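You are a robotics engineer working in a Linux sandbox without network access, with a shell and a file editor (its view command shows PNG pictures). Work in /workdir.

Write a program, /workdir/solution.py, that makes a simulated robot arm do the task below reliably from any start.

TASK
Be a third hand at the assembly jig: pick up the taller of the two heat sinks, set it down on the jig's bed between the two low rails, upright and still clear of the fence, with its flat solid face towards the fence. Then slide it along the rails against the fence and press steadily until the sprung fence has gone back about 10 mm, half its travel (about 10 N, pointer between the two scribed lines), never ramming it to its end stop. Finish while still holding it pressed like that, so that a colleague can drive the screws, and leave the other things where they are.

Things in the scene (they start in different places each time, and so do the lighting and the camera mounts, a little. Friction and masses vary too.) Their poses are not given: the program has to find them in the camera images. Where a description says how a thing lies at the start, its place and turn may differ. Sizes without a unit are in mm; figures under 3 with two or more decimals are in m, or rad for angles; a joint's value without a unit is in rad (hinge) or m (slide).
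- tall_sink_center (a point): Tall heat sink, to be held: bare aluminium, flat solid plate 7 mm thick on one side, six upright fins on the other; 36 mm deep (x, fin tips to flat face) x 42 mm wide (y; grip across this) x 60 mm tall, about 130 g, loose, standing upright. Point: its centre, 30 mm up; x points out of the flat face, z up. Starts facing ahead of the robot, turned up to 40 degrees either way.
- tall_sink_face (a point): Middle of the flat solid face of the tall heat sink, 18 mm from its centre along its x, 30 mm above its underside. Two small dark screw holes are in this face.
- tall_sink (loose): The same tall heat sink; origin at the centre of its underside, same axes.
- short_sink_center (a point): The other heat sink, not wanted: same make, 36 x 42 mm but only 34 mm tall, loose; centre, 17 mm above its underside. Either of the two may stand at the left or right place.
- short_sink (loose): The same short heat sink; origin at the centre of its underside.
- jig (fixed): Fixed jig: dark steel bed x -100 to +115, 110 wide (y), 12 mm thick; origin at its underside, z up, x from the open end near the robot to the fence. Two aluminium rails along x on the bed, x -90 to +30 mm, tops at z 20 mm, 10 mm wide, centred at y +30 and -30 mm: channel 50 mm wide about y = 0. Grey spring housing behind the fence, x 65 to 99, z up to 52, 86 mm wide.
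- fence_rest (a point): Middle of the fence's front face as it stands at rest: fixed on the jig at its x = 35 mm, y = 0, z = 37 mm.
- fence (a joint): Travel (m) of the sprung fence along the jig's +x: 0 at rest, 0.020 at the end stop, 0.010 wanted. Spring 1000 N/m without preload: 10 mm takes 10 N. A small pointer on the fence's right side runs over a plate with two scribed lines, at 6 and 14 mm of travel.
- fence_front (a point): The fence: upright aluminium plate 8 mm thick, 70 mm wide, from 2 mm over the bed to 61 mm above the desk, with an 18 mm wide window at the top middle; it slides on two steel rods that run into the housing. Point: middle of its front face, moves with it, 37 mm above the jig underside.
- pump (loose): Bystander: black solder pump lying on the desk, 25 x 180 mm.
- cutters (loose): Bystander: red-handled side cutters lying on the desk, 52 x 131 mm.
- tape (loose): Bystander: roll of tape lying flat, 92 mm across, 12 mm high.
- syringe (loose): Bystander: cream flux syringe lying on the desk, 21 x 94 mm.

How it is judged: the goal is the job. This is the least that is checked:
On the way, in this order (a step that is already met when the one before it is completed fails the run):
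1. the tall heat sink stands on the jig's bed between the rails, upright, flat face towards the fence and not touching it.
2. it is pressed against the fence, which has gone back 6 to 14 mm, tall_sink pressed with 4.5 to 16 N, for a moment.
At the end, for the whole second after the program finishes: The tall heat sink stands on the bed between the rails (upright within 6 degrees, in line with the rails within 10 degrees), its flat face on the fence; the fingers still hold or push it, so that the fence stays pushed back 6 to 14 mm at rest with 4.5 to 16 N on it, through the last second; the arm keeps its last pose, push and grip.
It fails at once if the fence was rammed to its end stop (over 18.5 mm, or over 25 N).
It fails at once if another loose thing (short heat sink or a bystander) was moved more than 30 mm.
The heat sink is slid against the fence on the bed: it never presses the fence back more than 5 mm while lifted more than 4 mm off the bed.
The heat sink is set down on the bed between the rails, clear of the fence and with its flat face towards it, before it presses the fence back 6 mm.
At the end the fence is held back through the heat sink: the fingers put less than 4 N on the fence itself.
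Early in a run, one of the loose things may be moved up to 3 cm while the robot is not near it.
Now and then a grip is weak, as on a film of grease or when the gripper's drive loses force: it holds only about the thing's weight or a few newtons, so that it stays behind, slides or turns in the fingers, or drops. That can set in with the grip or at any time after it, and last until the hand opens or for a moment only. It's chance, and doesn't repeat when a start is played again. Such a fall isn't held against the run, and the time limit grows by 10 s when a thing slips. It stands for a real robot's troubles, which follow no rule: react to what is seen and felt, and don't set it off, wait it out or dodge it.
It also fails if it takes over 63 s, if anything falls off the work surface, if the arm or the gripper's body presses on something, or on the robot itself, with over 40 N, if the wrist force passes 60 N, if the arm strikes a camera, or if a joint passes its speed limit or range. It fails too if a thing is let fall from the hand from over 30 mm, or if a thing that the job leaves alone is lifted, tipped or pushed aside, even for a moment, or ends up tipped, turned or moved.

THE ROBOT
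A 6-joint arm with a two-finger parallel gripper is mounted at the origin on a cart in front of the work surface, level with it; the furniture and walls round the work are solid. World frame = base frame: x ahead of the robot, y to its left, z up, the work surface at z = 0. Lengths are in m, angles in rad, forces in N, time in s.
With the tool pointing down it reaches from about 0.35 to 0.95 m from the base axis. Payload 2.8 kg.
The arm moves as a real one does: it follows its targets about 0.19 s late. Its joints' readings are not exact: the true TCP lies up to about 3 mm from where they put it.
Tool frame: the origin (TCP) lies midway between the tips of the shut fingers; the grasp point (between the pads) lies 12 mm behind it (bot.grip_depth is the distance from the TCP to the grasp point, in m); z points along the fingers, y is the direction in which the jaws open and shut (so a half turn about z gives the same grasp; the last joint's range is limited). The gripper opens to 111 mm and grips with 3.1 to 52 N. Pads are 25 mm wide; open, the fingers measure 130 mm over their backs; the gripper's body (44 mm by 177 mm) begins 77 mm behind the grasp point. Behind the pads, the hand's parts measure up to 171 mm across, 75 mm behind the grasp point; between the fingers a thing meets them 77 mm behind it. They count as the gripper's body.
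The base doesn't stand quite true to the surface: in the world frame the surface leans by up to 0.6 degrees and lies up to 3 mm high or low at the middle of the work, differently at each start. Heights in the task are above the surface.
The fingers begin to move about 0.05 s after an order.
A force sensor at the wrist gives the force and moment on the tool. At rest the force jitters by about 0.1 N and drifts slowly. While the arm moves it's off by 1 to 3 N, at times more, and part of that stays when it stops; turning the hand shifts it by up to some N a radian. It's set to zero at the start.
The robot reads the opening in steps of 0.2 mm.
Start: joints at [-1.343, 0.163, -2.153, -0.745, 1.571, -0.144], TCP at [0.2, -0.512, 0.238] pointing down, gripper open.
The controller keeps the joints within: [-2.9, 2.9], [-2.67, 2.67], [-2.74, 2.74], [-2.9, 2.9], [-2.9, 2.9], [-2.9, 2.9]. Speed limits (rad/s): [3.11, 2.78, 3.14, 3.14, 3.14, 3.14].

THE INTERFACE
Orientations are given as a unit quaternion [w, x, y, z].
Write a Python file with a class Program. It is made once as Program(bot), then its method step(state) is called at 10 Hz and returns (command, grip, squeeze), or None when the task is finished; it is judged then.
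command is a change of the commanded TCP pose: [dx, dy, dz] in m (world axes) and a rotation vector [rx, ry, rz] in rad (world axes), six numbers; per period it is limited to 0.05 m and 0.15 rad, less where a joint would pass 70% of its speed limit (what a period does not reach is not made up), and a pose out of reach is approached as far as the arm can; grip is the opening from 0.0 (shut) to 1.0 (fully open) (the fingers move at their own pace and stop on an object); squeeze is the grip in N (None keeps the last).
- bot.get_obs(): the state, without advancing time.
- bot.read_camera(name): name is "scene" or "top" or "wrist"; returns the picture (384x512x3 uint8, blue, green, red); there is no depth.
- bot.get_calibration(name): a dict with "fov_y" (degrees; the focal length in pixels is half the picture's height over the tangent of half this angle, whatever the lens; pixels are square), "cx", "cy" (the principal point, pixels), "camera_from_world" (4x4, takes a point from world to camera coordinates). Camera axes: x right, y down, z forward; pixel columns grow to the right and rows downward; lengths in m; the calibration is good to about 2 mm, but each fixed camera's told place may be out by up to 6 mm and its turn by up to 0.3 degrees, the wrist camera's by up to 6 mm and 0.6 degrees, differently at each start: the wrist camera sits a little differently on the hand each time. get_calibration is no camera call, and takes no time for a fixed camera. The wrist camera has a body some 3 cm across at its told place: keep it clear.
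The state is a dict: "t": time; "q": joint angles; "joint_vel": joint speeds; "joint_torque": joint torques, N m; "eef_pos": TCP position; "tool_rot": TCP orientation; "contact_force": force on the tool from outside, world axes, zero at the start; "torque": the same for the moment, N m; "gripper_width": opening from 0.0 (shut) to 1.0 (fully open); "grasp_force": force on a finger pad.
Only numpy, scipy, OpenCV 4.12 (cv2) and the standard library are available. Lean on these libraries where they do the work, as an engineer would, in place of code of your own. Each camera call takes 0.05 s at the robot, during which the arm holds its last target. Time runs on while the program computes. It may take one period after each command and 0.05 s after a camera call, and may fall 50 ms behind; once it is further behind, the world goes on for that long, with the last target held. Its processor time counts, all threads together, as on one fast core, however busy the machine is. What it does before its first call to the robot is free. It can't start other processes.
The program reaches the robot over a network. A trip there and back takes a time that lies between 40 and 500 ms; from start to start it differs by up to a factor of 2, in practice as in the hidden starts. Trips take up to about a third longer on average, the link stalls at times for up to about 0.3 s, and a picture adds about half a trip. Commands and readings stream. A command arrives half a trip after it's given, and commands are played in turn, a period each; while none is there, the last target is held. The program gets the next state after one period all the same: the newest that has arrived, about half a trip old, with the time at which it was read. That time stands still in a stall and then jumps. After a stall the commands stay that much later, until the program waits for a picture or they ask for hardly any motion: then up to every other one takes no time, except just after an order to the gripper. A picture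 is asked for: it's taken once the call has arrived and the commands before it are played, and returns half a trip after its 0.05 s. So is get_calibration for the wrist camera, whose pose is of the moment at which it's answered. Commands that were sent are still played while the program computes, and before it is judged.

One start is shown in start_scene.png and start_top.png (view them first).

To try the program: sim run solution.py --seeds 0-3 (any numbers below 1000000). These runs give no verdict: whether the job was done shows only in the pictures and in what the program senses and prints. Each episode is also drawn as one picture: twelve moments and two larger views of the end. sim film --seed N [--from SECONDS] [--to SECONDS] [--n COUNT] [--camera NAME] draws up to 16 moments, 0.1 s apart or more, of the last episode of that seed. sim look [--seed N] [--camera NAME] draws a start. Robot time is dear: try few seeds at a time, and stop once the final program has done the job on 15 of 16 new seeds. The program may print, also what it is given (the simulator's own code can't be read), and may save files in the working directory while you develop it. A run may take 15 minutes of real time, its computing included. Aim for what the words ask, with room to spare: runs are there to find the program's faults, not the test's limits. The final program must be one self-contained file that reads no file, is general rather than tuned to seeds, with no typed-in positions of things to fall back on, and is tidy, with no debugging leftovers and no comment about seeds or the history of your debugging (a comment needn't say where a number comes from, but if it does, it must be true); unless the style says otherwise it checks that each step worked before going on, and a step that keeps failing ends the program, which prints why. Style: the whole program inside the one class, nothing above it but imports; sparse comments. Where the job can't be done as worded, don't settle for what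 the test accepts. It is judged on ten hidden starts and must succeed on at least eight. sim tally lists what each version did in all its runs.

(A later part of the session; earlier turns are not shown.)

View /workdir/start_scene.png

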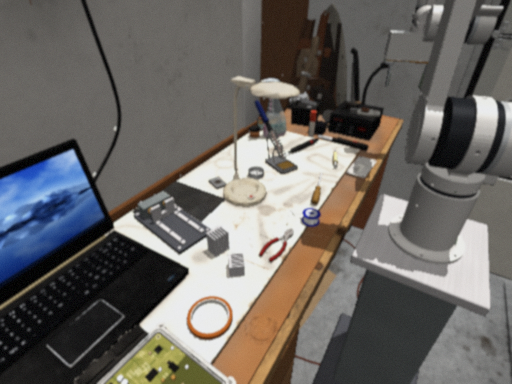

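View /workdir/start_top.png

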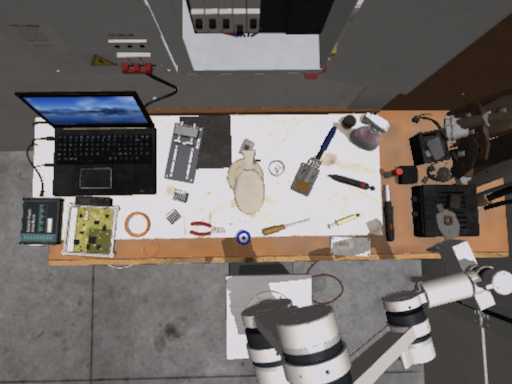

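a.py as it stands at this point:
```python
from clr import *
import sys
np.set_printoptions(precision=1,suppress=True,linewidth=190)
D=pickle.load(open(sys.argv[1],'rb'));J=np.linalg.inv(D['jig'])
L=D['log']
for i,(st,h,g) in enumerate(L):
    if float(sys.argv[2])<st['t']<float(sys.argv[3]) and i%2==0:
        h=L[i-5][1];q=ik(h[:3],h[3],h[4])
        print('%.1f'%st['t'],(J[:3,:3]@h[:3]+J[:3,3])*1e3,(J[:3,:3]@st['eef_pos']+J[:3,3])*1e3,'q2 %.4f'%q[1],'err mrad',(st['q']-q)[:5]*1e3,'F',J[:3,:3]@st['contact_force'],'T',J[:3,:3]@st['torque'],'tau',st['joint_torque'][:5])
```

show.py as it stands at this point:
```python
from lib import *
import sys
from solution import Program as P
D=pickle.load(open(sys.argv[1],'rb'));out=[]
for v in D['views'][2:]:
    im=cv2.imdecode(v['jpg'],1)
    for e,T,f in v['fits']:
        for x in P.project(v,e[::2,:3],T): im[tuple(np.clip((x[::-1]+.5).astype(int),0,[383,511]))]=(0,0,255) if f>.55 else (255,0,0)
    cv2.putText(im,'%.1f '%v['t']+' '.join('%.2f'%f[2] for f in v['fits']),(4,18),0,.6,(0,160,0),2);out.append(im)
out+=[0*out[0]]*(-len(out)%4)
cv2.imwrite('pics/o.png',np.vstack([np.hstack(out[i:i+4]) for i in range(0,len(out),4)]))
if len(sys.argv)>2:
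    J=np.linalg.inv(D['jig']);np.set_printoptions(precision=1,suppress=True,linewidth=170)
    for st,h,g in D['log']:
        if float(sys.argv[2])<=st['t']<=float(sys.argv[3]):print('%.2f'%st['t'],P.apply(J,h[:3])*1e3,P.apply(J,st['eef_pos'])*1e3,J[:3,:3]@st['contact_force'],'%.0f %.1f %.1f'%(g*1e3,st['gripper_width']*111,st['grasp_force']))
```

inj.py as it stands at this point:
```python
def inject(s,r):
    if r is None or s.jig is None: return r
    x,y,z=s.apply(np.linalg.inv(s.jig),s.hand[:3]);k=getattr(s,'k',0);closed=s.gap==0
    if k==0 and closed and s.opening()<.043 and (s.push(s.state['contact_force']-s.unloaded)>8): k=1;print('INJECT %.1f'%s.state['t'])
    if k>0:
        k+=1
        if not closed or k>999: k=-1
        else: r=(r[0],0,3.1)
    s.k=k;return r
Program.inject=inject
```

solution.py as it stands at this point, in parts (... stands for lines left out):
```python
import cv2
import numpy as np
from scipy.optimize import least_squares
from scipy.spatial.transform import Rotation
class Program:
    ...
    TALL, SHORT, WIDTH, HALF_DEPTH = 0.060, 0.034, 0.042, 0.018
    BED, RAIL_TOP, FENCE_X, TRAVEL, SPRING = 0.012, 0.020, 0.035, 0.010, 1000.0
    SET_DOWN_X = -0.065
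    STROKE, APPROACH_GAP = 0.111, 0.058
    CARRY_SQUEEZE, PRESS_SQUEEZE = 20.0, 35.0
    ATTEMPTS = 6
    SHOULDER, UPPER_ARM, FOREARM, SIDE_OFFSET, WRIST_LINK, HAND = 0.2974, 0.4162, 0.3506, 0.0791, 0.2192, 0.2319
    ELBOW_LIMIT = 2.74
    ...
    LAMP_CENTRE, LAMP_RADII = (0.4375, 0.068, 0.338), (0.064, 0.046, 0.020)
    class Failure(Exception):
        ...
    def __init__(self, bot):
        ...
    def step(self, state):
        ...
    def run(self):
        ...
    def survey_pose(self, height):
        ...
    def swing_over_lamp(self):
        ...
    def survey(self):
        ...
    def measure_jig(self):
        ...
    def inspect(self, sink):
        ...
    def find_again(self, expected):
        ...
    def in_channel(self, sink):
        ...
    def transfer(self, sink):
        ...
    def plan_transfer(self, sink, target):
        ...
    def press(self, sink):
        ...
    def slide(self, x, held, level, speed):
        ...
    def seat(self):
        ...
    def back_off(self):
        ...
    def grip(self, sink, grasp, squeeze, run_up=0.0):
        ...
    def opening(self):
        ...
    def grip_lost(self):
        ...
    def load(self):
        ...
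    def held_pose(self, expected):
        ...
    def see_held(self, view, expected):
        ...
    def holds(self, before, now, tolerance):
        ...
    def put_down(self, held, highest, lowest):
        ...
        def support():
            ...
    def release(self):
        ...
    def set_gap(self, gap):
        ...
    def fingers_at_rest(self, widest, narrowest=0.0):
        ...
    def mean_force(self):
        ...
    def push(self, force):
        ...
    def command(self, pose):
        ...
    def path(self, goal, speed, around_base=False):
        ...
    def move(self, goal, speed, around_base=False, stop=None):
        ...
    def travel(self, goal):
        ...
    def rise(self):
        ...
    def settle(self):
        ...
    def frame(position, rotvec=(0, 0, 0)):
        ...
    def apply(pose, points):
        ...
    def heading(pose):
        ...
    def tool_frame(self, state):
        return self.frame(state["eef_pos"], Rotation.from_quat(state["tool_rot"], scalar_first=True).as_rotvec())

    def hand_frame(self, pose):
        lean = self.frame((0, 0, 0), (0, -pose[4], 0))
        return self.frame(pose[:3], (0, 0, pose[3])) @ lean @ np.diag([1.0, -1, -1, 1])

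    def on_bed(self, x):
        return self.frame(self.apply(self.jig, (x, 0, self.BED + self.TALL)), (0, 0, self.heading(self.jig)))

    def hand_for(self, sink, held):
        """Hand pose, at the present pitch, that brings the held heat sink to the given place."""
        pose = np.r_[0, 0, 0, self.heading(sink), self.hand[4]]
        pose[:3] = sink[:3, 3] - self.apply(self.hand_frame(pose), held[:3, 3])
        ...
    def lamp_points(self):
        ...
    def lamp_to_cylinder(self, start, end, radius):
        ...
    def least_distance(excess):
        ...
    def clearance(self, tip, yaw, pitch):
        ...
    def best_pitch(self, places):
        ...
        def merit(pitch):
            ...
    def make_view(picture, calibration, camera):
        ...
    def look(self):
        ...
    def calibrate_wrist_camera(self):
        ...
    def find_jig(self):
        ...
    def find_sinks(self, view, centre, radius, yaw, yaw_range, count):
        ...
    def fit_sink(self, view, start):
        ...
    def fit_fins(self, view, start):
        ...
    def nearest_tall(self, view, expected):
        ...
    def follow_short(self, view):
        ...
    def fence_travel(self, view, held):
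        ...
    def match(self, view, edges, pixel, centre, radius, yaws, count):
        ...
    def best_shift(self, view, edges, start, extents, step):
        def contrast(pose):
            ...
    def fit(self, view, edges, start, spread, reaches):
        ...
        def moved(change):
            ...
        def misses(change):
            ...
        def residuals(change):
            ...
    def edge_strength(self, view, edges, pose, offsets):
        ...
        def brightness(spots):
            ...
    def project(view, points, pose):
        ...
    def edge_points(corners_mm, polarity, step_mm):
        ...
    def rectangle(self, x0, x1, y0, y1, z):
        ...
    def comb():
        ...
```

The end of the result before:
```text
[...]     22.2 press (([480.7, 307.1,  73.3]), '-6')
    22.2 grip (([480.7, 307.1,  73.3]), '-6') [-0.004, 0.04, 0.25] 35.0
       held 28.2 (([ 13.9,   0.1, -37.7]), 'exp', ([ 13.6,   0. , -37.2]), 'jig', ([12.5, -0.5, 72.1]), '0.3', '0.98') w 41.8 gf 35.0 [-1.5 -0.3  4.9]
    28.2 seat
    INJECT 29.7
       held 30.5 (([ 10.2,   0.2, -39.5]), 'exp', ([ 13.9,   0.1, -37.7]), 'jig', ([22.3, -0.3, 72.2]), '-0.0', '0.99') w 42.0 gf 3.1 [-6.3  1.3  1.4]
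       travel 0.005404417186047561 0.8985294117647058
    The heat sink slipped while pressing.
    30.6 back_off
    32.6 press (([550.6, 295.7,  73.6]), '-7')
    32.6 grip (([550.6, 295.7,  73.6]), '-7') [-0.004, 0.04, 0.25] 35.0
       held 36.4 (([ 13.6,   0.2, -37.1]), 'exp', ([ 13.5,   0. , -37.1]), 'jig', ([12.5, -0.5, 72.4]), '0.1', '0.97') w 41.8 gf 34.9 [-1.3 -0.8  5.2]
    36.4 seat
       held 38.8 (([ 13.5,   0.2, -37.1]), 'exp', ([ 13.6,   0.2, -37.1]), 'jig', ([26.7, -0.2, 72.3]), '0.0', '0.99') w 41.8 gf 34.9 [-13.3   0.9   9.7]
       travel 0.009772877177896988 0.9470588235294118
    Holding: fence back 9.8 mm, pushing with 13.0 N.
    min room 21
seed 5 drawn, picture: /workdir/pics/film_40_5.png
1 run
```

```bash
cd /workdir; python3 a.py d/r_1799220208577.pkl 45.5 53.5 | cut -c1-200; python3 show.py d/r_1799220208577.pkl 40 44.2 | tail -22
```

View /workdir/pics/o.png

```bash
cd /workdir; sed -n 1,345p solution.py
```

```text
45.6 [ 1.   0.1 31.2] [ 1.1 -0.3 31.7] q2 0.9072 err mrad [-0.5 -0.6 -0.8 -1.4 -0.3] F [-0.3  0.1 -0. ] T [ 0.   0.2 -0. ] tau [ 14.7 -60.9  -2.9  -8.6  -1.2]
45.9 [ 1.   0.1 31.2] [ 1.1 -0.4 31.7] q2 0.9072 err mrad [-0.5 -0.5 -0.9 -1.5 -0.9] F [ 0.  -0.1 -0.1] T [-0.   0.2 -0. ] tau [ 14.7 -61.9  -3.1  -8.6  -0.9]
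46.0 [ 0.6 -0.  31.2] [-0.2 -0.8 31.5] q2 0.9069 err mrad [-0.3 -0.8 -3.6 -3.5 -0.9] F [ 0.1  0.3 -0.1] T [ 0.   0.2 -0. ] tau [ 15.  -64.   -4.   -8.8  -1. ]
46.2 [-3.5 -1.2 31.6] [-3.9 -1.7 32.4] q2 0.9036 err mrad [-0.3 -1.4 -2.6 -2.7 -0.4] F [ 0.3 -0.2 -0.1] T [-0.   0.2 -0. ] tau [ 14.7 -59.9  -3.2  -8.6  -1.2]
46.4 [-7.7 -2.4 32. ] [-7.2 -2.7 32.7] q2 0.9004 err mrad [-0.6 -0.7  0.3 -0.5 -0.7] F [-0.5 -0.3 -0.2] T [0.  0.2 0. ] tau [ 14.3 -58.9  -2.5  -8.5  -1. ]
46.6 [-7.1 -2.5 32. ] [-7.3 -2.8 32.7] q2 0.9006 err mrad [ 0.  -1.  -1.7 -2.1 -0.9] F [-0.2 -0.1 -0.1] T [ 0.   0.2 -0. ] tau [  7.6 -53.6   9.6  -5.6  -0.8]
46.8 [-3.1 -2.5 32.1] [-4.6 -1.5 34.2] q2 0.9023 err mrad [ 2.9 -2.7 -5.2 -7.5 -1.5] F [ 0.1 -0.2 -0. ] T [ 0.   0.2 -0. ] tau [ -6.4 -40.6  18.   -0.1  -0.4]
47.0 [ 0.9 -2.5 32.1] [ 0.5 -0.2 35.4] q2 0.9040 err mrad [ 4.2 -4.5 -1.5 -3.1 -2.1] F [-0.5 -0.1 -0.2] T [-0.   0.2 -0. ] tau [-16.8 -19.1  18.4  -0.2   0.3]
47.2 [ 4.9 -2.5 32.2] [ 5.4 -2.  35.6] q2 0.9059 err mrad [ 1.3 -4.9 -2.  -3.1 -2.8] F [-0.3  0.  -0. ] T [ 0.   0.2 -0. ] tau [-14.3 -10.9  17.6  -0.3   1. ]
47.5 [ 5.9 -2.5 32.2] [ 6.  -3.  33.2] q2 0.9063 err mrad [-0.2 -1.3 -1.4 -2.1 -1.4] F [-0.2  0.3 -0. ] T [-0.   0.2 -0. ] tau [-14.8 -15.6  18.3  -0.3   0.9]
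47.6 [ 5.9 -2.5 32.2] [ 6.1 -2.9 33. ] q2 0.9063 err mrad [-0.4 -1.  -1.  -1.7 -0.9] F [-0.3  0.1  0.2] T [-0.   0.2 -0. ] tau [-15.1 -13.7  18.2  -0.3   0.9]
47.9 [ 5.9 -2.5 32.2] [ 6.1 -2.9 32.9] q2 0.9063 err mrad [-0.5 -0.9 -0.8 -1.5 -0.8] F [-0.4 -0.   0.1] T [-0.   0.2 -0. ] tau [-15.1 -13.7  18.3  -0.3   0.9]
47.9 [ 5.9 -2.5 32.2] [ 6.1 -2.9 32.8] q2 0.9063 err mrad [-0.4 -0.8 -0.8 -1.5 -0.6] F [-0.2  0.1  0.1] T [-0.   0.2 -0. ] tau [-15.1 -13.8  18.3  -0.3   0.9]
48.2 [ 5.9 -2.5 32.2] [ 6.1 -2.9 32.9] q2 0.9063 err mrad [-0.5 -0.8 -0.8 -1.5 -0.6] F [-0.3  0.   0.7] T [-0.   0.2  0. ] tau [-15.1 -13.5  18.3  -0.3   0.8]
48.5 [ 5.9 -2.5 32.2] [ 6.1 -2.9 32.8] q2 0.9063 err mrad [-0.5 -0.7 -0.8 -1.5 -0.6] F [-0.5 -0.1  0.6] T [-0.   0.2 -0. ] tau [-15.1 -13.3  18.3  -0.2   0.8]
48.6 [ 5.9 -2.5 32.2] [ 6.1 -2.9 32.8] q2 0.9063 err mrad [-0.5 -0.8 -0.8 -1.5 -0.6] F [-0.5 -0.   0.8] T [-0.   0.2 -0. ] tau [-14.8 -12.5  19.3  -0.    0.8]
48.8 [ 6.6 -1.9 32.1] [ 7.4 -2.4 32.8] q2 0.9070 err mrad [-1.  -0.6  0.8  0.2 -0.6] F [-1.  -0.2  0.3] T [-0.1  0.2  0. ] tau [-10.3 -12.6  18.6  -0.3   0.8]
49.4 [ 8.5  0.1 32. ] [ 9.5 -1.4 32.8] q2 0.9088 err mrad [-2.5 -0.8 -0.7 -1.9 -0.7] F [-1.4 -0.5  4.7] T [-0.1  0.2 -0. ] tau [  3.7 -12.3  17.3   0.7   0.9]
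49.6 [ 8.5  0.1 32. ] [ 9.5 -1.4 32.8] q2 0.9088 err mrad [-2.4 -0.8 -0.6 -1.8 -0.7] F [-1.1 -0.3  3.3] T [-0.1  0.2 -0. ] tau [  5.5 -11.7  17.6   1.    1. ]
49.8 [ 9.   0.1 32. ] [10.1 -1.1 32.8] q2 0.9090 err mrad [-2.1 -1.   0.6  0.2 -0.9] F [-1.2 -0.   2.2] T [-0.   0.2 -0. ] tau [ 6.5 -7.1 18.2  0.2  1.1]
50.0 [11.   0.1 32. ] [11.6 -0.4 32.8] q2 0.9100 err mrad [-0.7 -0.5 -0.1 -1.6 -0.7] F [-1.4 -0.4  5.5] T [-0.2  0.1 -0. ] tau [  4.3 -11.3  17.1   1.    1.1]
50.2 [12.9  0.  32. ] [13.3  0.5 32.8] q2 0.9110 err mrad [ 0.5 -0.4  0.7 -1.  -0.6] F [-2.7 -0.6  6.3] T [-0.2  0.3 -0.1] tau [ -0.5 -10.4  17.5   1.    1.1]
50.4 [14.9  0.  32. ] [14.6  1.2 32.8] q2 0.9122 err mrad [ 1.9 -0.7 -0.2 -1.6 -0.6] F [-3.6 -1.1  7.1] T [-0.3  0.5 -0.1] tau [ -4.1 -10.2  18.    1.    1. ]
50.6 [16.9  0.  32. ] [16.1  2.  32.8] q2 0.9131 err mrad [ 3.2 -0.7 -0.2 -1.3 -0.5] F [-5.2 -1.4  8.4] T [-0.4  0.7 -0.1] tau [ -8.4 -10.2  18.6   1.    1. ]
50.8 [18.8  0.  32.1] [17.4  2.7 32.8] q2 0.9139 err mrad [ 4.6 -0.7 -0.6 -1.4 -0.4] F [-6.5 -1.5  8.7] T [-0.4  0.9 -0.2] tau [-12.3 -10.2  19.2   0.9   1. ]
51.0 [20.8  0.  32.3] [19.   3.5 32.8] q2 0.9146 err mrad [ 5.8 -0.7 -0.3 -0.7 -0.2] F [-8.2 -1.7  9. ] T [-0.5  1.2 -0.2] tau [-16.8 -10.4  19.9   0.8   0.9]
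51.2 [22.8 -0.  32.5] [20.2  4.1 32.8] q2 0.9152 err mrad [ 7.1 -0.6 -0.9 -0.8 -0.1] F [-9.4 -2.   8.9] T [-0.5  1.4 -0.3] tau [-20.3 -10.8  20.3   0.6   0.8]
51.4 [24.2 -0.  32.7] [21.   4.3 32.8] q2 0.9156 err mrad [ 7.3 -0.7 -2.3 -1.8  1.3] F [-10.7   0.4   9. ] T [-0.1  1.5 -0.2] tau [-18.2 -11.   20.3   0.5   0.4]
51.6 [24.2 -0.  32.7] [21.2  4.3 32.8] q2 0.9156 err mrad [ 7.2 -0.7 -1.9 -1.4  1.3] F [-10.7   0.3   8.7] T [-0.1  1.6 -0.2] tau [-18.5 -10.9  20.6   0.6   0.4]
51.8 [24.2 -0.  32.7] [21.2  4.3 32.8] q2 0.9156 err mrad [ 7.2 -0.7 -1.9 -1.4  1.2] F [-11.1  -0.1   9. ] T [-0.2  1.6 -0.2] tau [-18.5 -10.9  20.6   0.6   0.4]
52.0 [24.2 -0.  32.7] [21.2  4.3 32.8] q2 0.9156 err mrad [ 7.2 -0.7 -1.9 -1.4  1.3] F [-10.8  -0.1   8.9] T [-0.2  1.6 -0.2] tau [-18.5 -10.9  20.6   0.6   0.4]
52.1 [24.2 -0.  32.7] [21.1  4.3 32.7] q2 0.9156 err mrad [ 7.3 -0.6 -2.  -1.4  1.3] F [-10.8   0.2   9.3] T [-0.2  1.6 -0.2] tau [-18.5 -10.9  20.6   0.6   0.4]
52.4 [24.2 -0.  32.7] [21.2  4.3 32.8] q2 0.9156 err mrad [ 7.2 -0.7 -1.9 -1.4  1.2] F [-11.1  -0.    9. ] T [-0.2  1.6 -0.2] tau [-18.5 -10.9  20.6   0.6   0.4]
53.0 [24.2 -0.  32.7] [21.1  4.3 32.7] q2 0.9156 err mrad [ 7.3 -0.6 -2.  -1.4  1.2] F [-11.    0.2   8.8] T [-0.1  1.6 -0.2] tau [-18.5 -10.9  20.6   0.6   0.4]
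53.2 [24.2 -0.  32.7] [21.2  4.3 32.8] q2 0.9156 err mrad [ 7.2 -0.7 -1.9 -1.4  1.2] F [-10.8  -0.    8.9] T [-0.2  1.6 -0.2] tau [-18.5 -10.9  20.6   0.6   0.4]
53.4 [24.2 -0.  32.7] [21.2  4.4 32.8] q2 0.9156 err mrad [ 7.3 -0.7 -1.9 -1.5  1.2] F [-11.    0.1   8.9] T [-0.2  1.6 -0.2] tau [-19.5 -10.9  22.8   1.2   0.4]
41.67 [ 5.1 -2.1 31.5] [-3.   0.1 34. ] [-0.1 -0.4  0.3] 58 57.9 0.0
41.79 [ 5.1 -2.1 31.5] [-0.2  0.2 34.6] [-0.1 -0.4  1. ] 58 57.9 0.0
41.89 [ 5.1 -2.1 31.5] [ 2.5 -0.8 35.2] [-0.5 -0.1 -0.2] 58 57.9 0.0
41.96 [ 5.1 -2.1 31.5] [ 3.9 -1.4 35. ] [-0.8 -0.  -0.4] 58 57.9 0.0
42.08 [ 5.1 -2.1 31.5] [ 5.1 -2.4 33.4] [-0.9 -0.4  0.2] 58 57.9 0.0
42.19 [ 5.1 -2.1 31.5] [ 5.2 -2.5 32.4] [-0.6  0.1 -0.3] 58 57.9 0.0
42.30 [ 5.1 -2.1 31.5] [ 5.3 -2.5 32.3] [-0.7  0.3  0.1] 0 57.9 0.0
42.40 [ 5.1 -2.1 31.5] [ 5.3 -2.5 32.3] [-0.7 -0.   0.1] 0 57.9 0.0
42.48 [ 5.1 -2.1 31.5] [ 5.3 -2.5 32.2] [-0.7 -0.  -0.1] 0 57.9 0.0
42.57 [ 5.1 -2.1 31.5] [ 5.3 -2.4 32.2] [-0.6  0.2 -0.1] 0 57.9 0.0
42.69 [ 5.1 -2.1 31.5] [ 5.3 -2.5 32.2] [-0.7 -0.1 -0.2] 0 49.5 0.0
42.79 [ 5.1 -2.1 31.5] [ 5.3 -2.4 32.2] [-0.5  0.1  0.1] 0 41.8 35.0
42.88 [ 6.  -1.5 31.4] [ 5.3 -2.4 32.2] [-0.4 -0.1  0.3] 0 41.8 35.0
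42.95 [ 7.7 -0.5 31.3] [ 5.3 -2.4 32.2] [-0.6 -0.1  0.3] 0 41.8 35.0
43.10 [ 8.6  0.1 31.2] [ 5.3 -2.4 32.3] [-0.5 -0.2  0.7] 0 41.8 35.0
43.20 [ 8.6  0.1 31.2] [ 5.3 -2.4 32.2] [-0.5  0.1  0.4] 0 42.0 19.3
43.28 [ 8.6  0.1 31.2] [ 5.4 -2.4 32.2] [-0.8  0.2 -0.3] 0 42.0 17.2
43.39 [ 8.6  0.1 31.2] [ 6.4 -1.9 31.9] [-0.2 -0.1  1.3] 0 42.0 17.1
43.48 [ 8.6  0.1 31.2] [ 7.6 -1.4 31.7] [-0.3 -0.6  1.6] 0 42.0 17.1
43.59 [ 7.3  0.1 31.2] [ 8.5 -1.  31.7] [-0.6 -0.1  1.2] 0 42.0 17.1
44.13 [ 4.8  0.1 31.2] [ 8.9 -0.7 31.7] [-0.8 -0.   0.9] 0 42.0 17.1
44.19 [ 2.3  0.1 31.2] [ 8.9 -0.7 31.7] [-0.8 -0.1  0.9] 0 42.0 17.1
```

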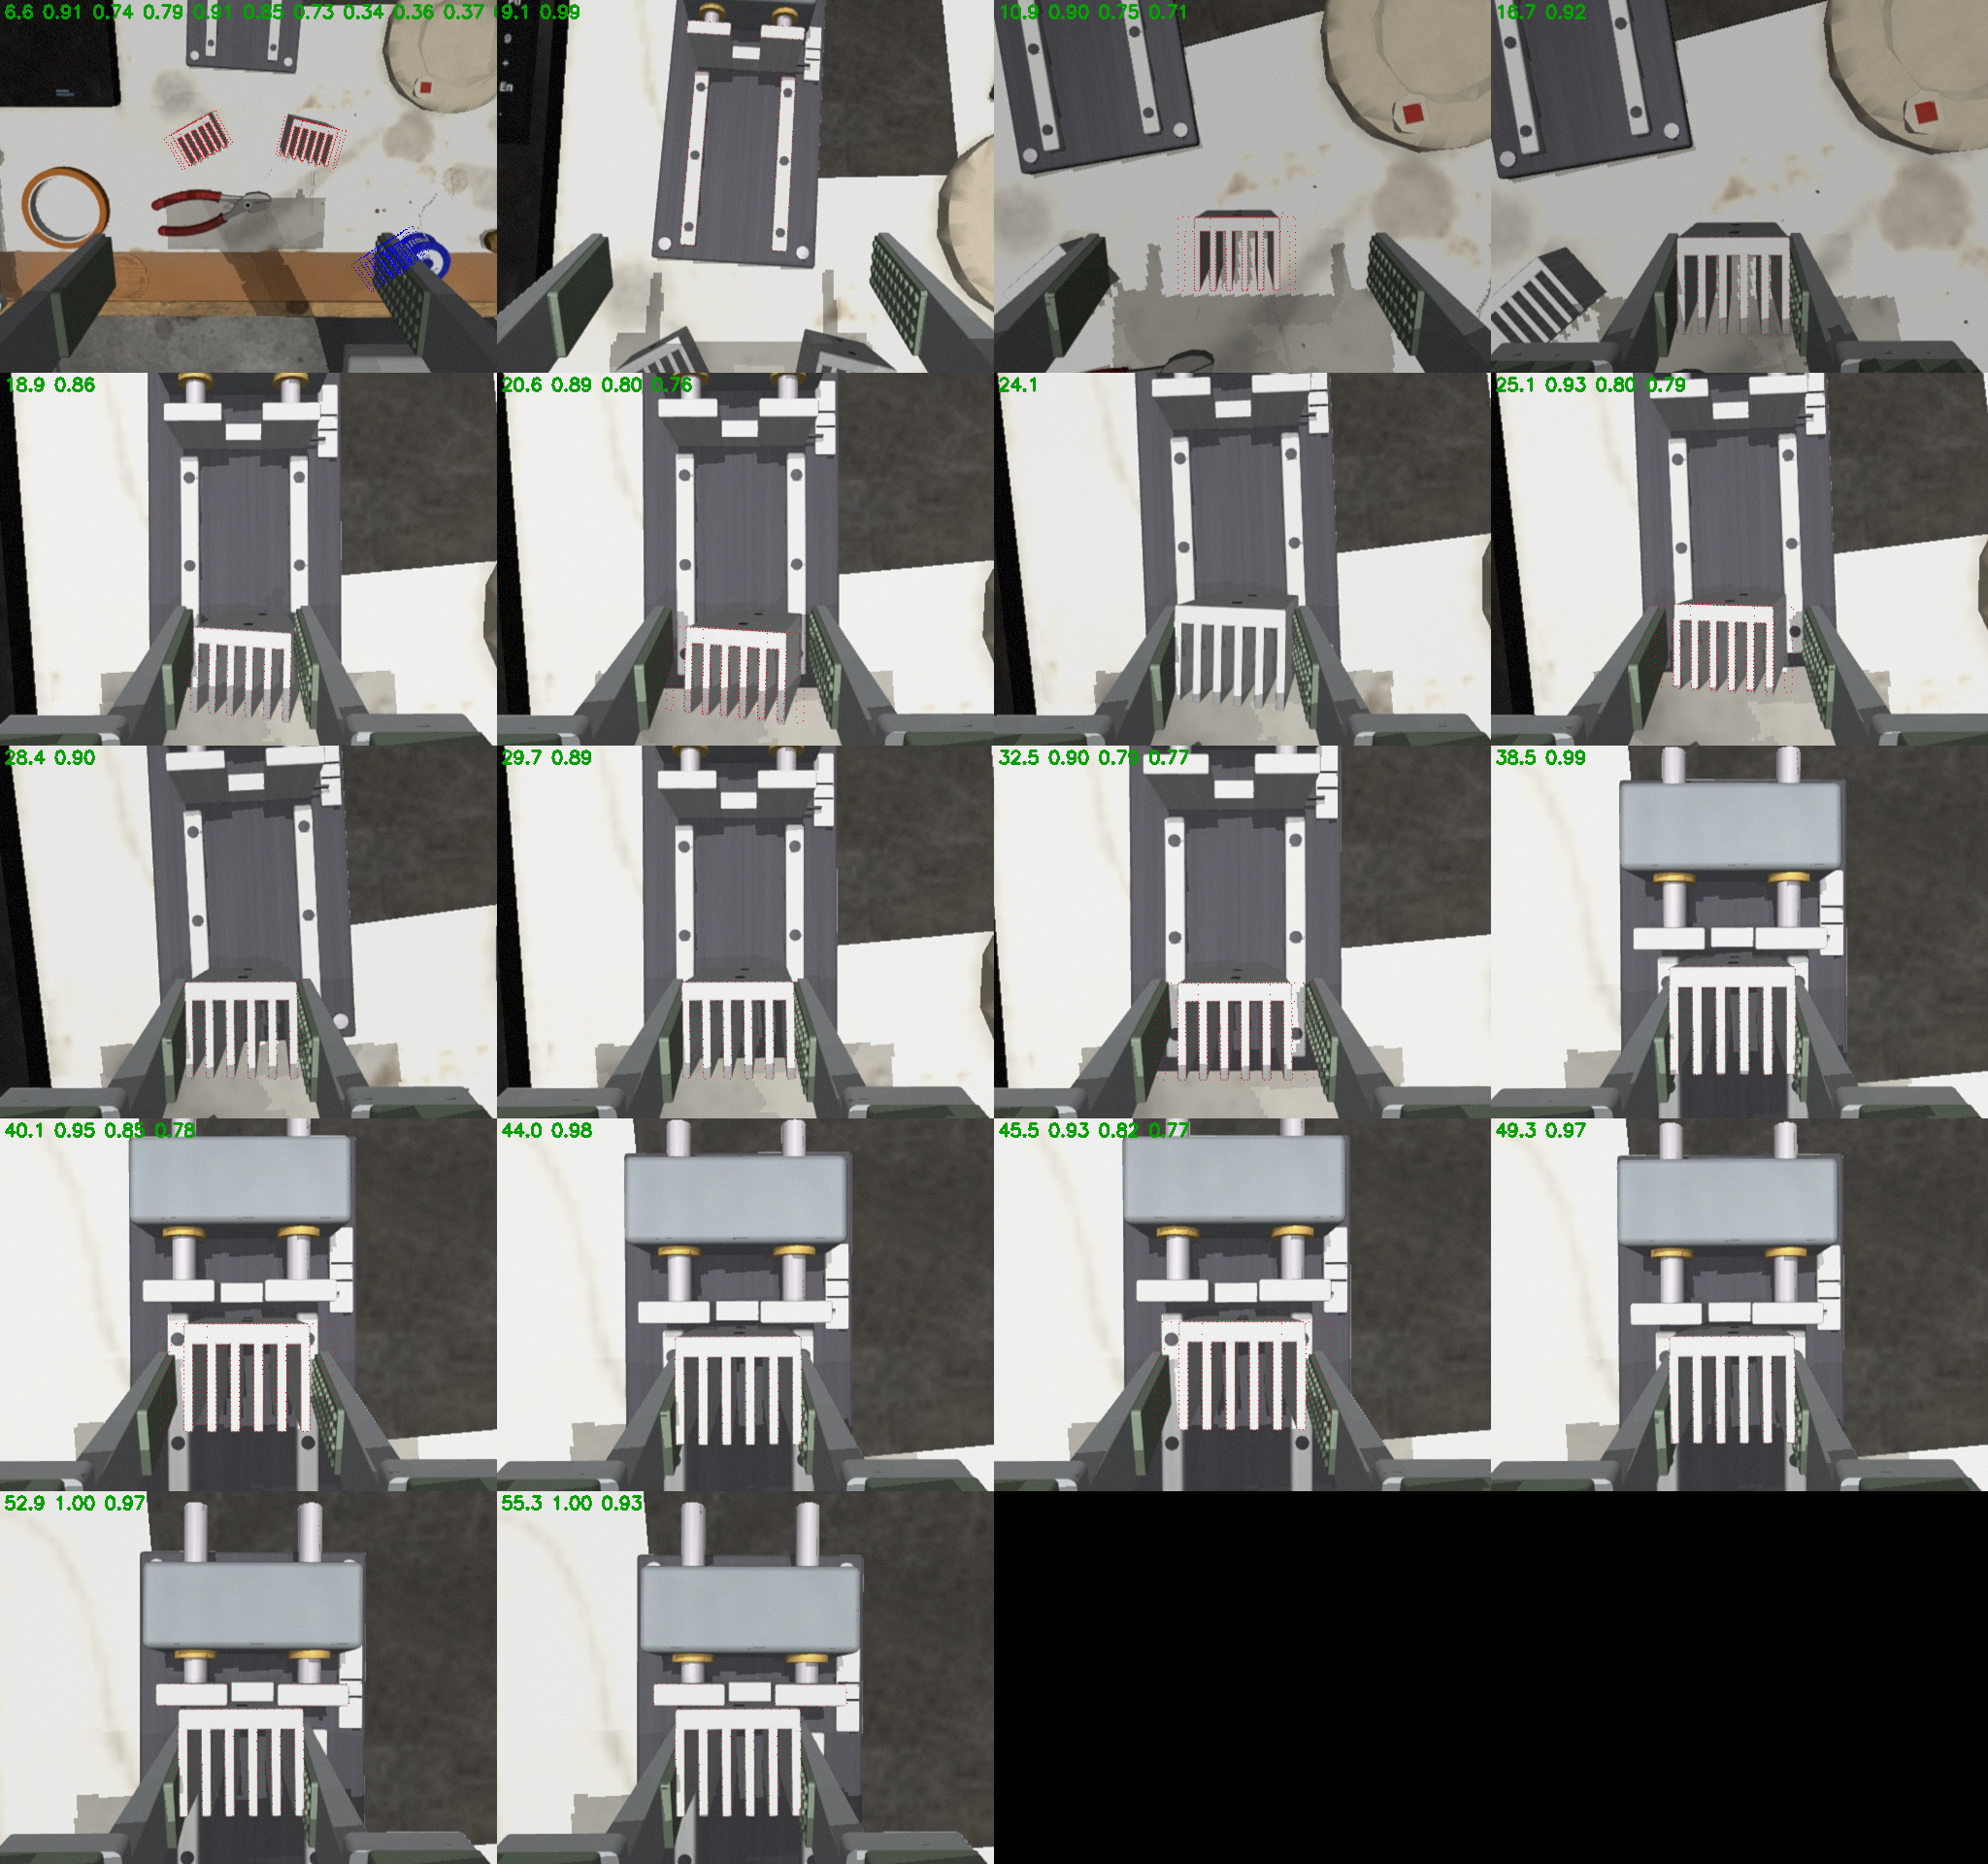

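```text
import cv2
import numpy as np
from scipy.optimize import least_squares
from scipy.spatial.transform import Rotation


class Program:
    """Sets the tall heat sink on the jig's bed, slides it to the fence and holds it pressed.

    The job is a generator that yields one command per period. A hand pose is
    [x, y, z, yaw, pitch], where a positive pitch points the fingers forward.
    A heat sink's frame lies in the middle of its top.
    """

    TALL, SHORT, WIDTH, HALF_DEPTH = 0.060, 0.034, 0.042, 0.018
    BED, RAIL_TOP, FENCE_X, TRAVEL, SPRING = 0.012, 0.020, 0.035, 0.010, 1000.0
    SET_DOWN_X = -0.065
    STROKE, APPROACH_GAP = 0.111, 0.058
    CARRY_SQUEEZE, PRESS_SQUEEZE = 20.0, 35.0
    ATTEMPTS = 6

    SHOULDER, UPPER_ARM, FOREARM, SIDE_OFFSET, WRIST_LINK, HAND = 0.2974, 0.4162, 0.3506, 0.0791, 0.2192, 0.2319
    ELBOW_LIMIT = 2.74
    # The desk lamp is fixed furniture that overhangs the work: its head is kept out of, as an ellipsoid.
    LAMP_CENTRE, LAMP_RADII = (0.4375, 0.068, 0.338), (0.064, 0.046, 0.020)

    class Failure(Exception):
        pass

    def __init__(self, bot):
        cv2.setNumThreads(1)
        self.lamp = self.lamp_points()
        self.sink_model = self.edge_points([(x, y, 0) for x, y in self.comb()], 1, 1.5)
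        self.fence_model = np.vstack([self.rectangle(35, 43, y, y + 26, 61) for y in (-35, 9)])
        self.rail_model = np.vstack([self.rectangle(-90, 30, y - 5, y + 5, 20) for y in (-30, 30)])
        self.bot = bot
        self.state = bot.get_obs()
        self.hand = np.r_[self.state["eef_pos"], self.heading(self.tool_frame(self.state)), 0.0]
        self.turn = Rotation.from_quat(self.state["tool_rot"], scalar_first=True)
        self.gap, self.squeeze = self.STROKE, self.CARRY_SQUEEZE
        self.lens = self.camera_from_tool = self.jig = self.short = None
        self.unloaded = np.zeros(3)
        self.job = self.run()

    def step(self, state):
        self.state = state
        try:
            command = next(self.job)
        except StopIteration:
            return None
        except self.Failure as reason:
            print(f"Stopped: {reason}")
            return None
        return command, self.gap / self.STROKE, self.squeeze

    # ---- The job ----

    def run(self):
        self.calibrate_wrist_camera()
        self.jig = self.find_jig()
        yield from self.swing_over_lamp()
        sink = yield from self.survey()
        yield from self.measure_jig()
        sink = yield from self.inspect(sink)
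        for _ in range(self.ATTEMPTS):
            if not self.in_channel(sink):
                sink = yield from self.transfer(sink)
            elif (yield from self.press(sink)):
                return
            else:
                sink = yield from self.back_off()
            sink = yield from self.find_again(sink)
        raise self.Failure("the heat sink could not be placed and held against the fence")

    def survey_pose(self, height):
        return np.array([self.jig[0, 3] - 0.18, max(self.jig[1, 3], self.LAMP_CENTRE[1] + 0.21), height, 0, 0])

    def swing_over_lamp(self):
        above = self.LAMP_CENTRE[2] + 0.07
        yield from self.move(np.r_[self.hand[:2], above, self.hand[3:]], 0.3)
        yield from self.move(self.survey_pose(above), 0.42, around_base=True)

    def survey(self):
        """Finds both heat sinks from above, moving the hand's shadow if need be; returns the tall one."""
        tall = None
        for shift in ((0, 0), (0.055, 0.02), (0, 0.06)):
            yield from self.move(self.survey_pose(0.27) + np.r_[shift, 0, 0, 0], 0.25)
            view = yield from self.look()
            middle = self.jig[2, 3] + (self.TALL + self.SHORT) / 2
            sinks = self.find_sinks(view, [*self.survey_pose(0)[:2], middle], 0.18, 0, 1.4, 3)
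            tall = next((sink for sink in sinks if sink[2, 3] > middle), tall)
            self.short = next((sink for sink in sinks if sink[2, 3] <= middle), self.short)
            if tall is not None and self.short is not None:
                break
        if tall is None:
            raise self.Failure("no upright tall heat sink was found")
        return tall

    def measure_jig(self):
        model = np.vstack([self.rail_model, self.fence_model])
        for back in (0.09, 0.11, 0.07):
            x, y = self.jig[0, 3] - back, self.survey_pose(0)[1]
            yield from self.move([x, y, 0.11, 0, 0.4], 0.22)
            view = yield from self.look()
            start = self.best_shift(view, model[::3], self.jig, (0.02, 0.02, 0), 0.002)
            jig, found = self.fit(view, model, start, [0.005] * 3 + [0.005, 0.005, 0.05], (6, 3, 2))
            if found > 0.6:
                self.jig = jig
                return
        raise self.Failure("the jig could not be measured with the wrist camera")

    def inspect(self, sink):
        """Measures the tall heat sink from just above it, until two pictures agree."""
        shifts = [(0, 0), (0.035, 0.02)]
        for _ in range(6):
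            above, yaw = sink[:3, 3] + [*shifts[0], 0.025], self.heading(sink)
            yield from self.travel(np.r_[above, yaw, self.best_pitch([(above, yaw)])[0]])
            view = yield from self.look()
            seen = self.nearest_tall(view, sink)
            if seen is None:
                shifts = shifts[1:]
                if not shifts:
                    yield from self.travel(self.survey_pose(0.11))
                    sink, shifts = (yield from self.survey()), [(0, 0), (0, 0.04)]
            elif np.linalg.norm(seen[:2, 3] - sink[:2, 3]) < 0.005:
                self.follow_short(view)
                return seen
            else:
                sink = seen
        raise self.Failure("the tall heat sink could not be measured from close by")

    def find_again(self, expected):
        """With the hand open, finds where the heat sink has come to stand."""
        view = yield from self.look()
        seen = self.nearest_tall(view, expected)
        if seen is not None:
            local = self.apply(np.linalg.inv(self.frame(self.hand[:3], (0, 0, self.hand[3]))), seen[:3, 3])
            turned = abs(self.heading(seen) - self.hand[3])
            if abs(local[0]) < 0.03 and abs(local[1]) < 0.005 and turned < 0.2:
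                return seen
            expected = seen
        yield from self.rise()
        return (yield from self.inspect(expected))

    def in_channel(self, sink):
        local = np.linalg.inv(self.jig) @ sink
        x, y, z = local[:3, 3]
        upright = local[2, 2] > np.cos(0.06) and abs(z - self.BED - self.TALL) < 0.003
        return upright and -0.085 < x < 0.022 and abs(y) < 0.005 and abs(self.heading(local)) < 0.25

    def transfer(self, sink):
        """Carries the heat sink to the channel and lets go; returns where it should then stand."""
        target = self.on_bed(self.SET_DOWN_X)
        grasp, carry_top = self.plan_transfer(sink, target)
        held = yield from self.grip(sink, grasp, self.CARRY_SQUEEZE)
        if held is None:
            yield from self.release()
            return sink
        yield from self.move(self.hand + [0, 0, carry_top - sink[2, 3], 0, 0], 0.08)
        now = yield from self.held_pose(held)
        # One that leant on the jig straightens in the fingers as it comes free.
        if not self.holds(held, now, 0.003 if sink[2, 2] > np.cos(0.06) else 0.008):
            print("The heat sink slipped as it was lifted.")
            yield from self.put_down(held if now is None else now, sink[2, 3] + 0.010 * (now is None), sink[2, 3])
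            return sink

        held, over = now, self.hand_for(target, now)
        over[2] = self.hand[2]
        yield from self.move(over, 0.15, stop=lambda: self.grip_lost() or self.load() > 10)
        last_seen = self.tool_frame(self.state) @ held
        now = yield from self.held_pose(held)
        if now is None or not np.allclose(self.hand, over):
            print("The heat sink slipped on the way to the jig.")
            yield from self.put_down(held if now is None else now, target[2, 3] + 0.010, target[2, 3] - self.BED)
            return self.frame([*last_seen[:2, 3], target[2, 3] - self.BED / 2], (0, 0, self.heading(last_seen)))
        yield from self.put_down(now, target[2, 3], target[2, 3])
        return target

    def plan_transfer(self, sink, target):
        """Picks the grasp with most room for the arm, preferring a high grip that clears low things."""
        route = np.linspace(sink[:2, 3], target[:2, 3], 30)
        free = self.short is not None and np.linalg.norm(route - self.short[:2, 3], axis=1).min() > 0.065
        obstacle = self.jig[2, 3] + (self.RAIL_TOP if free else self.SHORT)
        carry_top = max(obstacle + 0.009 + self.TALL, sink[2, 3] + 0.015)
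        yaws = np.linspace(self.heading(sink), self.heading(target), 5)
        path = np.linspace(np.r_[sink[:2, 3], carry_top], np.r_[target[:2, 3], carry_top], 5)
        tops = [(sink[:3, 3], yaws[0]), *zip(path, yaws)]
        options = []
        for depth in (0.024, 0.033, 0.042):
            pitch, merit = self.best_pitch([(top - [0, 0, depth], yaw) for top, yaw in tops])
            options.append((merit - 0.2 * depth, depth, pitch))
        _, depth, pitch = max(options)
        return (0.002 + 0.4 * depth * np.tan(pitch), depth, pitch), carry_top

    def press(self, sink):
        """Grips the heat sink low, slides it up to the fence and presses; True once it holds steadily."""
        ahead, depth = -0.004, 0.040
        contact_x = self.FENCE_X - self.HALF_DEPTH
        tips = [self.on_bed(x + ahead)[:3, 3] - [0, 0, depth] for x in (self.SET_DOWN_X, contact_x + self.TRAVEL)]
        pitch = self.best_pitch([(tip, self.heading(self.jig)) for tip in tips])[0]
        held = yield from self.grip(sink, (ahead, depth, pitch), self.PRESS_SQUEEZE, run_up=0.014)
        if held is None or self.grip_lost():
            return False
        level = self.apply(np.linalg.inv(self.jig), self.state["eef_pos"])[2]
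        if not (yield from self.slide(contact_x - 0.005, held, level, 0.035)):
            print("The heat sink jammed while sliding.")
            return False
        now = yield from self.held_pose(held)
        if not self.holds(held, now, 0.003):
            print("The heat sink slipped while sliding.")
            return False
        held = now
        level += yield from self.seat()

        goal = contact_x + self.TRAVEL + 0.0007
        for _ in range(4):
            yield from self.slide(goal, held, level, 0.010)
            view = yield from self.look()
            before = self.push(self.state["contact_force"] - self.unloaded)
            now = self.see_held(view, held)
            travel = None if now is None else self.fence_travel(view, now)
            yield self.command(self.hand)
            push = self.push(self.state["contact_force"] - self.unloaded)
            if not self.holds(held, now, 0.002) or push < max(before - 1.5, 0.6 * self.SPRING * travel):
                print("The heat sink slipped while pressing.")
                return False
            if abs(travel - self.TRAVEL) < 0.0012:
                print(f"Holding: fence back {1000 * travel:.1f} mm, pushing with {push:.1f} N.")
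                return True
            goal += np.clip(self.TRAVEL - travel, -0.003, 0.003)
        return False

    def slide(self, x, held, level, speed):
        """Moves the held heat sink along the channel to x; False if it meets more than the spring's force.

        The fingertips keep their level over the jig. Friction in the joints shows in the downward
        force, so that force only trims the height a little.
        """
        goal = self.hand_for(self.on_bed(x), held)
        to_jig = np.linalg.inv(self.jig)
        trim = self.apply(to_jig, self.hand[:3])[2] - level
        for pose in self.path(goal, speed):
            force = self.state["contact_force"] - self.unloaded
            if self.push(force) - 0.3 * max(force[2], 0) > 14 or self.load() > 40:
                return False
            trim = np.clip(trim + 0.00002 * (force[2] - 4), -0.001, 0.0008)
            pose[2] += level + trim - self.apply(to_jig, pose[:3])[2]
            yield self.command(pose)
        return True

    def seat(self):
        """Lowers the hand until the bed is felt to carry the heat sink; returns the change in height."""
        start = self.hand[2]
        while self.state["contact_force"][2] - self.unloaded[2] < 0.5 and self.hand[2] > start - 0.003:
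            yield self.command(self.hand - [0, 0, 0.00015, 0, 0])
        return self.hand[2] - start

    def back_off(self):
        """Unloads the fence before letting go; returns where the heat sink should then stand."""
        x = self.apply(np.linalg.inv(self.jig), self.hand[:3])[0]
        retreat = max(0.0, x - (self.FENCE_X - self.HALF_DEPTH - 0.016))
        yield from self.move(self.hand - retreat * np.r_[self.jig[:2, 0], 0, 0, 0], 0.03)
        yield from self.release()
        return self.on_bed(x - retreat)

    # ---- Gripping ----

    def grip(self, sink, grasp, squeeze, run_up=0.0):
        """Closes on the standing heat sink; returns its pose in the tool frame, or None.

        A run-up from behind takes up the joints' friction, so that a slide then starts straight.
        """
        ahead, depth, pitch = grasp
        yaw = self.heading(sink)
        forward = np.array([np.cos(yaw), np.sin(yaw), 0, 0, 0])
        pose = np.r_[sink[:3, 3] - [0, 0, depth], yaw, pitch] + ahead * forward
        yield from self.set_gap(self.APPROACH_GAP)
        if self.hand[2] > sink[2, 3]:
            yield from self.move(np.r_[pose[:2], sink[2, 3] + 0.013, pose[3:]], 0.1)
        self.unloaded = self.state["contact_force"]
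        yield from self.move(pose - run_up * forward, 0.06, stop=lambda: self.load() > 8)
        if run_up:
            yield from self.move(pose, 0.02, stop=lambda: self.load() > 8)
        yield from self.settle()
        if self.load() > 8:
            print("The fingers met something on the way down.")
            yield from self.rise()
            return None
        self.unloaded = yield from self.mean_force()
        self.gap, self.squeeze = 0.0, squeeze
        yield from self.fingers_at_rest(self.WIDTH + 0.010)
        if abs(self.opening() - self.WIDTH - 0.003) > 0.007:
            print("The fingers did not close on the heat sink.")
            return None
        held = np.linalg.inv(self.tool_frame(self.state)) @ self.frame(sink[:3, 3], (0, 0, yaw))
        held[1, 3] = 0
        return held

    def opening(self):
        return self.state["gripper_width"] * self.STROKE

    def grip_lost(self):
        return abs(self.opening() - self.WIDTH) > 0.003

    def load(self):
        return np.linalg.norm(self.state["contact_force"] - self.unloaded)

    def held_pose(self, expected):
        return self.see_held((yield from self.look()), expected)

    def see_held(self, view, expected):
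        """The heat sink's pose in the tool frame; between the pads it can only slide or turn."""
        if self.grip_lost():
            return None
        lower = view["tool"] @ expected @ self.frame((0, 0, -0.008))
        sink, found = self.fit_sink(view, self.best_shift(view, self.sink_model[::2], lower, (0.012, 0, 0.012), 0.002))
        return np.linalg.inv(view["tool"]) @ sink if found > 0.5 else None

    def holds(self, before, now, tolerance):
        firm = self.state["grasp_force"] > 0.5 * self.squeeze
        return firm and now is not None and np.linalg.norm(now[:3, 3] - before[:3, 3]) < tolerance

    def put_down(self, held, highest, lowest):
        """Lowers the heat sink until it is felt to stand, its top between two heights, and lets go."""
        def support():
            return np.inf if self.grip_lost() else self.state["contact_force"][2] - hanging

        hanging = self.state["contact_force"][2]
        top = (self.hand_frame(self.hand) @ held)[2, 3]
        floor = max(self.hand[2] - (top - lowest) - 0.004, self.jig[2, 3] + 0.012)
        yield from self.move(self.hand - [0, 0, max(top - highest - 0.001, 0), 0, 0], 0.03, stop=lambda: support() > 6)
        while support() < 3 and self.hand[2] > floor:
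            yield self.command(self.hand - [0, 0, 0.0004 if highest == lowest else 0.0007, 0, 0])
        yield from self.release()

    def release(self):
        yield from self.set_gap(self.APPROACH_GAP)

    def set_gap(self, gap):
        if gap != self.gap:
            self.gap = gap
            yield from self.fingers_at_rest(gap + 0.002, gap - 0.002)

    def fingers_at_rest(self, widest, narrowest=0.0):
        for _ in range(20):
```

```bash
cd /workdir; python3 - <<'E'
s=open('solution.py').read()
def rep(a,b):
    global s
    assert s.count(a)==1,a
    s=s.replace(a,b)
rep("CARRY_SQUEEZE, PRESS_SQUEEZE = 20.0, 35.0\n    ATTEMPTS = 6","CARRY_SQUEEZE, FIRM_SQUEEZE = 20.0, 35.0\n    ATTEMPTS = 8")
rep("self.PRESS_SQUEEZE","self.FIRM_SQUEEZE")
rep("""        upright = local[2, 2] > np.cos(0.06) and abs(z - self.BED - self.TALL) < 0.003
        return upright and -0.085 < x < 0.022 and abs(y) < 0.005 and abs(self.heading(local)) < 0.25
""","""        standing = not self.leans(sink) and abs(z - self.BED - self.TALL) < 0.003
        return standing and -0.085 < x < 0.022 and abs(y) < 0.005 and abs(self.heading(local)) < 0.25

    @staticmethod
    def leans(sink):
        return sink[2, 2] < np.cos(0.06)
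""")
rep("self.grip(sink, grasp, self.CARRY_SQUEEZE)","self.grip(sink, grasp, self.FIRM_SQUEEZE if self.leans(sink) else self.CARRY_SQUEEZE)")
rep("0.003 if sink[2, 2] > np.cos(0.06) else 0.008","0.008 if self.leans(sink) else 0.003")
rep("# One that leant on the jig straightens in the fingers as it comes free.","# One that leant on the jig shifts in the fingers as it comes free.")
rep("""        held, over = now, self.hand_for(target, now)
        over[2] = self.hand[2]
""","""        held, aim = now, now.copy()
        if self.crooked():
            aim[1, 3] = self.apply(held, (0, 0, -self.TALL))[1]
        over = self.hand_for(target, aim)
        over[2] = self.hand[2]
""")
rep("for depth in (0.024, 0.033, 0.042):","for depth in (0.040,) if self.leans(sink) else (0.024, 0.032, 0.040):")
rep("if held is None or self.grip_lost():","if held is None or self.crooked():")
rep("""        return abs(self.opening() - self.WIDTH) > 0.003
""","""        return self.opening() < self.WIDTH - 0.003

    def crooked(self):
        return self.opening() > self.WIDTH + 0.0015
""")
rep("""        pose = np.r_[sink[:3, 3] - [0, 0, depth], yaw, pitch] + ahead * forward""","""        middle = self.apply(sink, (0, 0, -depth / 2))
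        pose = np.r_[middle[:2], sink[2, 3] - depth, yaw, pitch] + ahead * forward""")
rep("""        goal = self.hand_for(self.on_bed(x), held)
        to_jig = np.linalg.inv(self.jig)
""","""        to_jig = np.linalg.inv(self.jig)
        lane = np.clip((to_jig @ self.hand_frame(self.hand) @ held)[1, 3], -0.003, 0.003)
        goal = self.hand_for(self.on_bed(x, lane), held)
""")
rep("""    def on_bed(self, x):
        return self.frame(self.apply(self.jig, (x, 0,""","""    def on_bed(self, x, y=0.0):
        return self.frame(self.apply(self.jig, (x, y,""")
open('solution.py','w').write(s)
E
cat > inj.py <<'E'
def inject(s,r):
    if r is None or s.jig is None: return r
    x,y,z=s.apply(np.linalg.inv(s.jig),s.hand[:3]);k=getattr(s,'k',0);closed=s.gap==0
    if k==0 and closed and s.opening()<.043 and x>-.08 and z>.055: k=1;print('INJECT %.1f'%s.state['t'])
    if k>0:
        k+=1
        if not closed or k>3: k=-1
        else: r=(r[0],44/111,3.1)
    s.k=k;return r
Program.inject=inject
E
python3 mkdev.py inj.py; cp dev.py dev_b.py; sim run dev_b.py --seeds 1,6 | sed 's/array//g' | cut -c1-190
```

```text
seed 1: ran (32.85 s, 1.39 s of it while the program computed)
  peaks (forces smoothed over 0.04 s; joint_speed as a share of its limit): {'wrist_N': 28.76, 'joint_speed': 0.47}
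  printed:
    /workdir/d/r_1799220861705.pkl
    9.7 inspect (([452.1, 263.4,  59.6]), '-29')
    11.8 transfer (([451.1, 264.2,  61.2]), '-29')
    11.8 grip (([451.1, 264.2,  61.2]), '-29') [0.004, 0.024, 0.25] 20.0
       held 17.7 (([  0.9,   0.1, -23.7]), 'exp', ([  1.4,   0. , -24. ]), 'jig', ([-141.3,    4.3,   86.9]), '-41.4', '0.92') w 42.0 gf 20.0 [ 0.4  0.9 -1.3]
    INJECT 18.7
       held 20.2 (([-13.3,   0. , -10.4]), 'exp', ([  0.9,   0.1, -23.7]), 'jig', ([-75.4,  -0.4,  73. ]), '-0.6', '0.87') w 41.6 gf 20.0 [-1.6 -0.4  7.6]
    20.2 put_down (([-13.3,   0. , -10.4]), '1') 0.072 0.072
    22.2 press (([515.8, 273.6,  71.9]), '12')
    22.2 grip (([515.8, 273.6,  71.9]), '12') [-0.004, 0.04, 0.25] 35.0
       held 28.9 (([ 14.1,   0. , -37.2]), 'exp', ([ 13.9,   0. , -37. ]), 'jig', ([12.4, -0.5, 72.5]), '0.3', '0.96') w 41.8 gf 34.9 [-0.9  0.   5.4]
    28.9 seat
       held 31.2 (([ 14. ,   0. , -37.2]), 'exp', ([ 14.1,   0. , -37.2]), 'jig', ([26.7, -0.4, 72.4]), '0.2', '0.96') w 41.8 gf 34.9 [-11.2  -2.   10.5]
       travel 0.009838691677951372 0.9529411764705882
    Holding: fence back 9.8 mm, pushing with 12.2 N.
    min room 42
seed 6: ran (37.64 s, 0.92 s of it while the program computed)
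  peaks (forces smoothed over 0.04 s; joint_speed as a share of its limit): {'wrist_N': 22.95, 'joint_speed': 0.48}
  printed:
    /workdir/d/r_1799220862485.pkl
    9.2 inspect (([427.3, 223.5,  61.5]), '-13')
    11.0 transfer (([426.4, 224.3,  63.2]), '-14')
    11.0 grip (([426.4, 224.3,  63.2]), '-14') [0.004, 0.024, 0.25] 20.0
       held 16.5 (([  1.4,  -0. , -24.5]), 'exp', ([  1.5,   0. , -24. ]), 'jig', ([-162.7,  -69.8,   87. ]), '-9.7', '0.92') w 42.0 gf 20.0 [-0.4 -0.3 -1. ]
    INJECT 17.5
       held 18.9 (([ -7.6,  -1.3, -10.9]), 'exp', ([  1.4,  -0. , -24.5]), 'jig', ([-69.4,   1.1,  75.1]), '-2.7', '0.86') w 42.9 gf 20.2 [-1.4  0.3  6.2]
    18.9 put_down (([ -7.6,  -1.3, -10.9]), '3') 0.074 0.074
    20.9 transfer (([525.5, 290.1,  74.9]), '-6')
    20.9 grip (([525.5, 290.1,  74.9]), '-6') [0.006, 0.04, 0.25] 35.0
       held 24.1 None w 45.3 gf 33.3 [-0.1 -0.2 -1.1]
    The heat sink slipped as it was lifted.
    24.1 put_down (([  3.1,   0. , -39.4]), '0') 0.085 0.075
    27.7 press (([525.8, 287.2,  75.3]), '-6')
    27.7 grip (([525.8, 287.2,  75.3]), '-6') [-0.004, 0.04, 0.25] 35.0
       held 33.8 (([ 13.2,  -0.1, -36.3]), 'exp', ([ 13.3,   0. , -36.6]), 'jig', ([12.3, -0.2, 73.3]), '0.1', '0.97') w 41.8 gf 35.0 [-1.3  0.1  5.5]
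    33.8 seat
       held 36.0 (([ 13.1,  -0.1, -36.3]), 'exp', ([ 13.2,  -0.1, -36.3]), 'jig', ([26.8, -0. , 73.3]), '0.1', '0.96') w 41.8 gf 35.0 [-12.8  -0.9  10.6]
       travel 0.00987598064061801 0.9661764705882353
    Holding: fence back 9.9 mm, pushing with 12.2 N.
    min room 42
seed 1 drawn, picture: /workdir/pics/film_42_1.png
seed 6 drawn, picture: /workdir/pics/film_42_6.png
2 run
```

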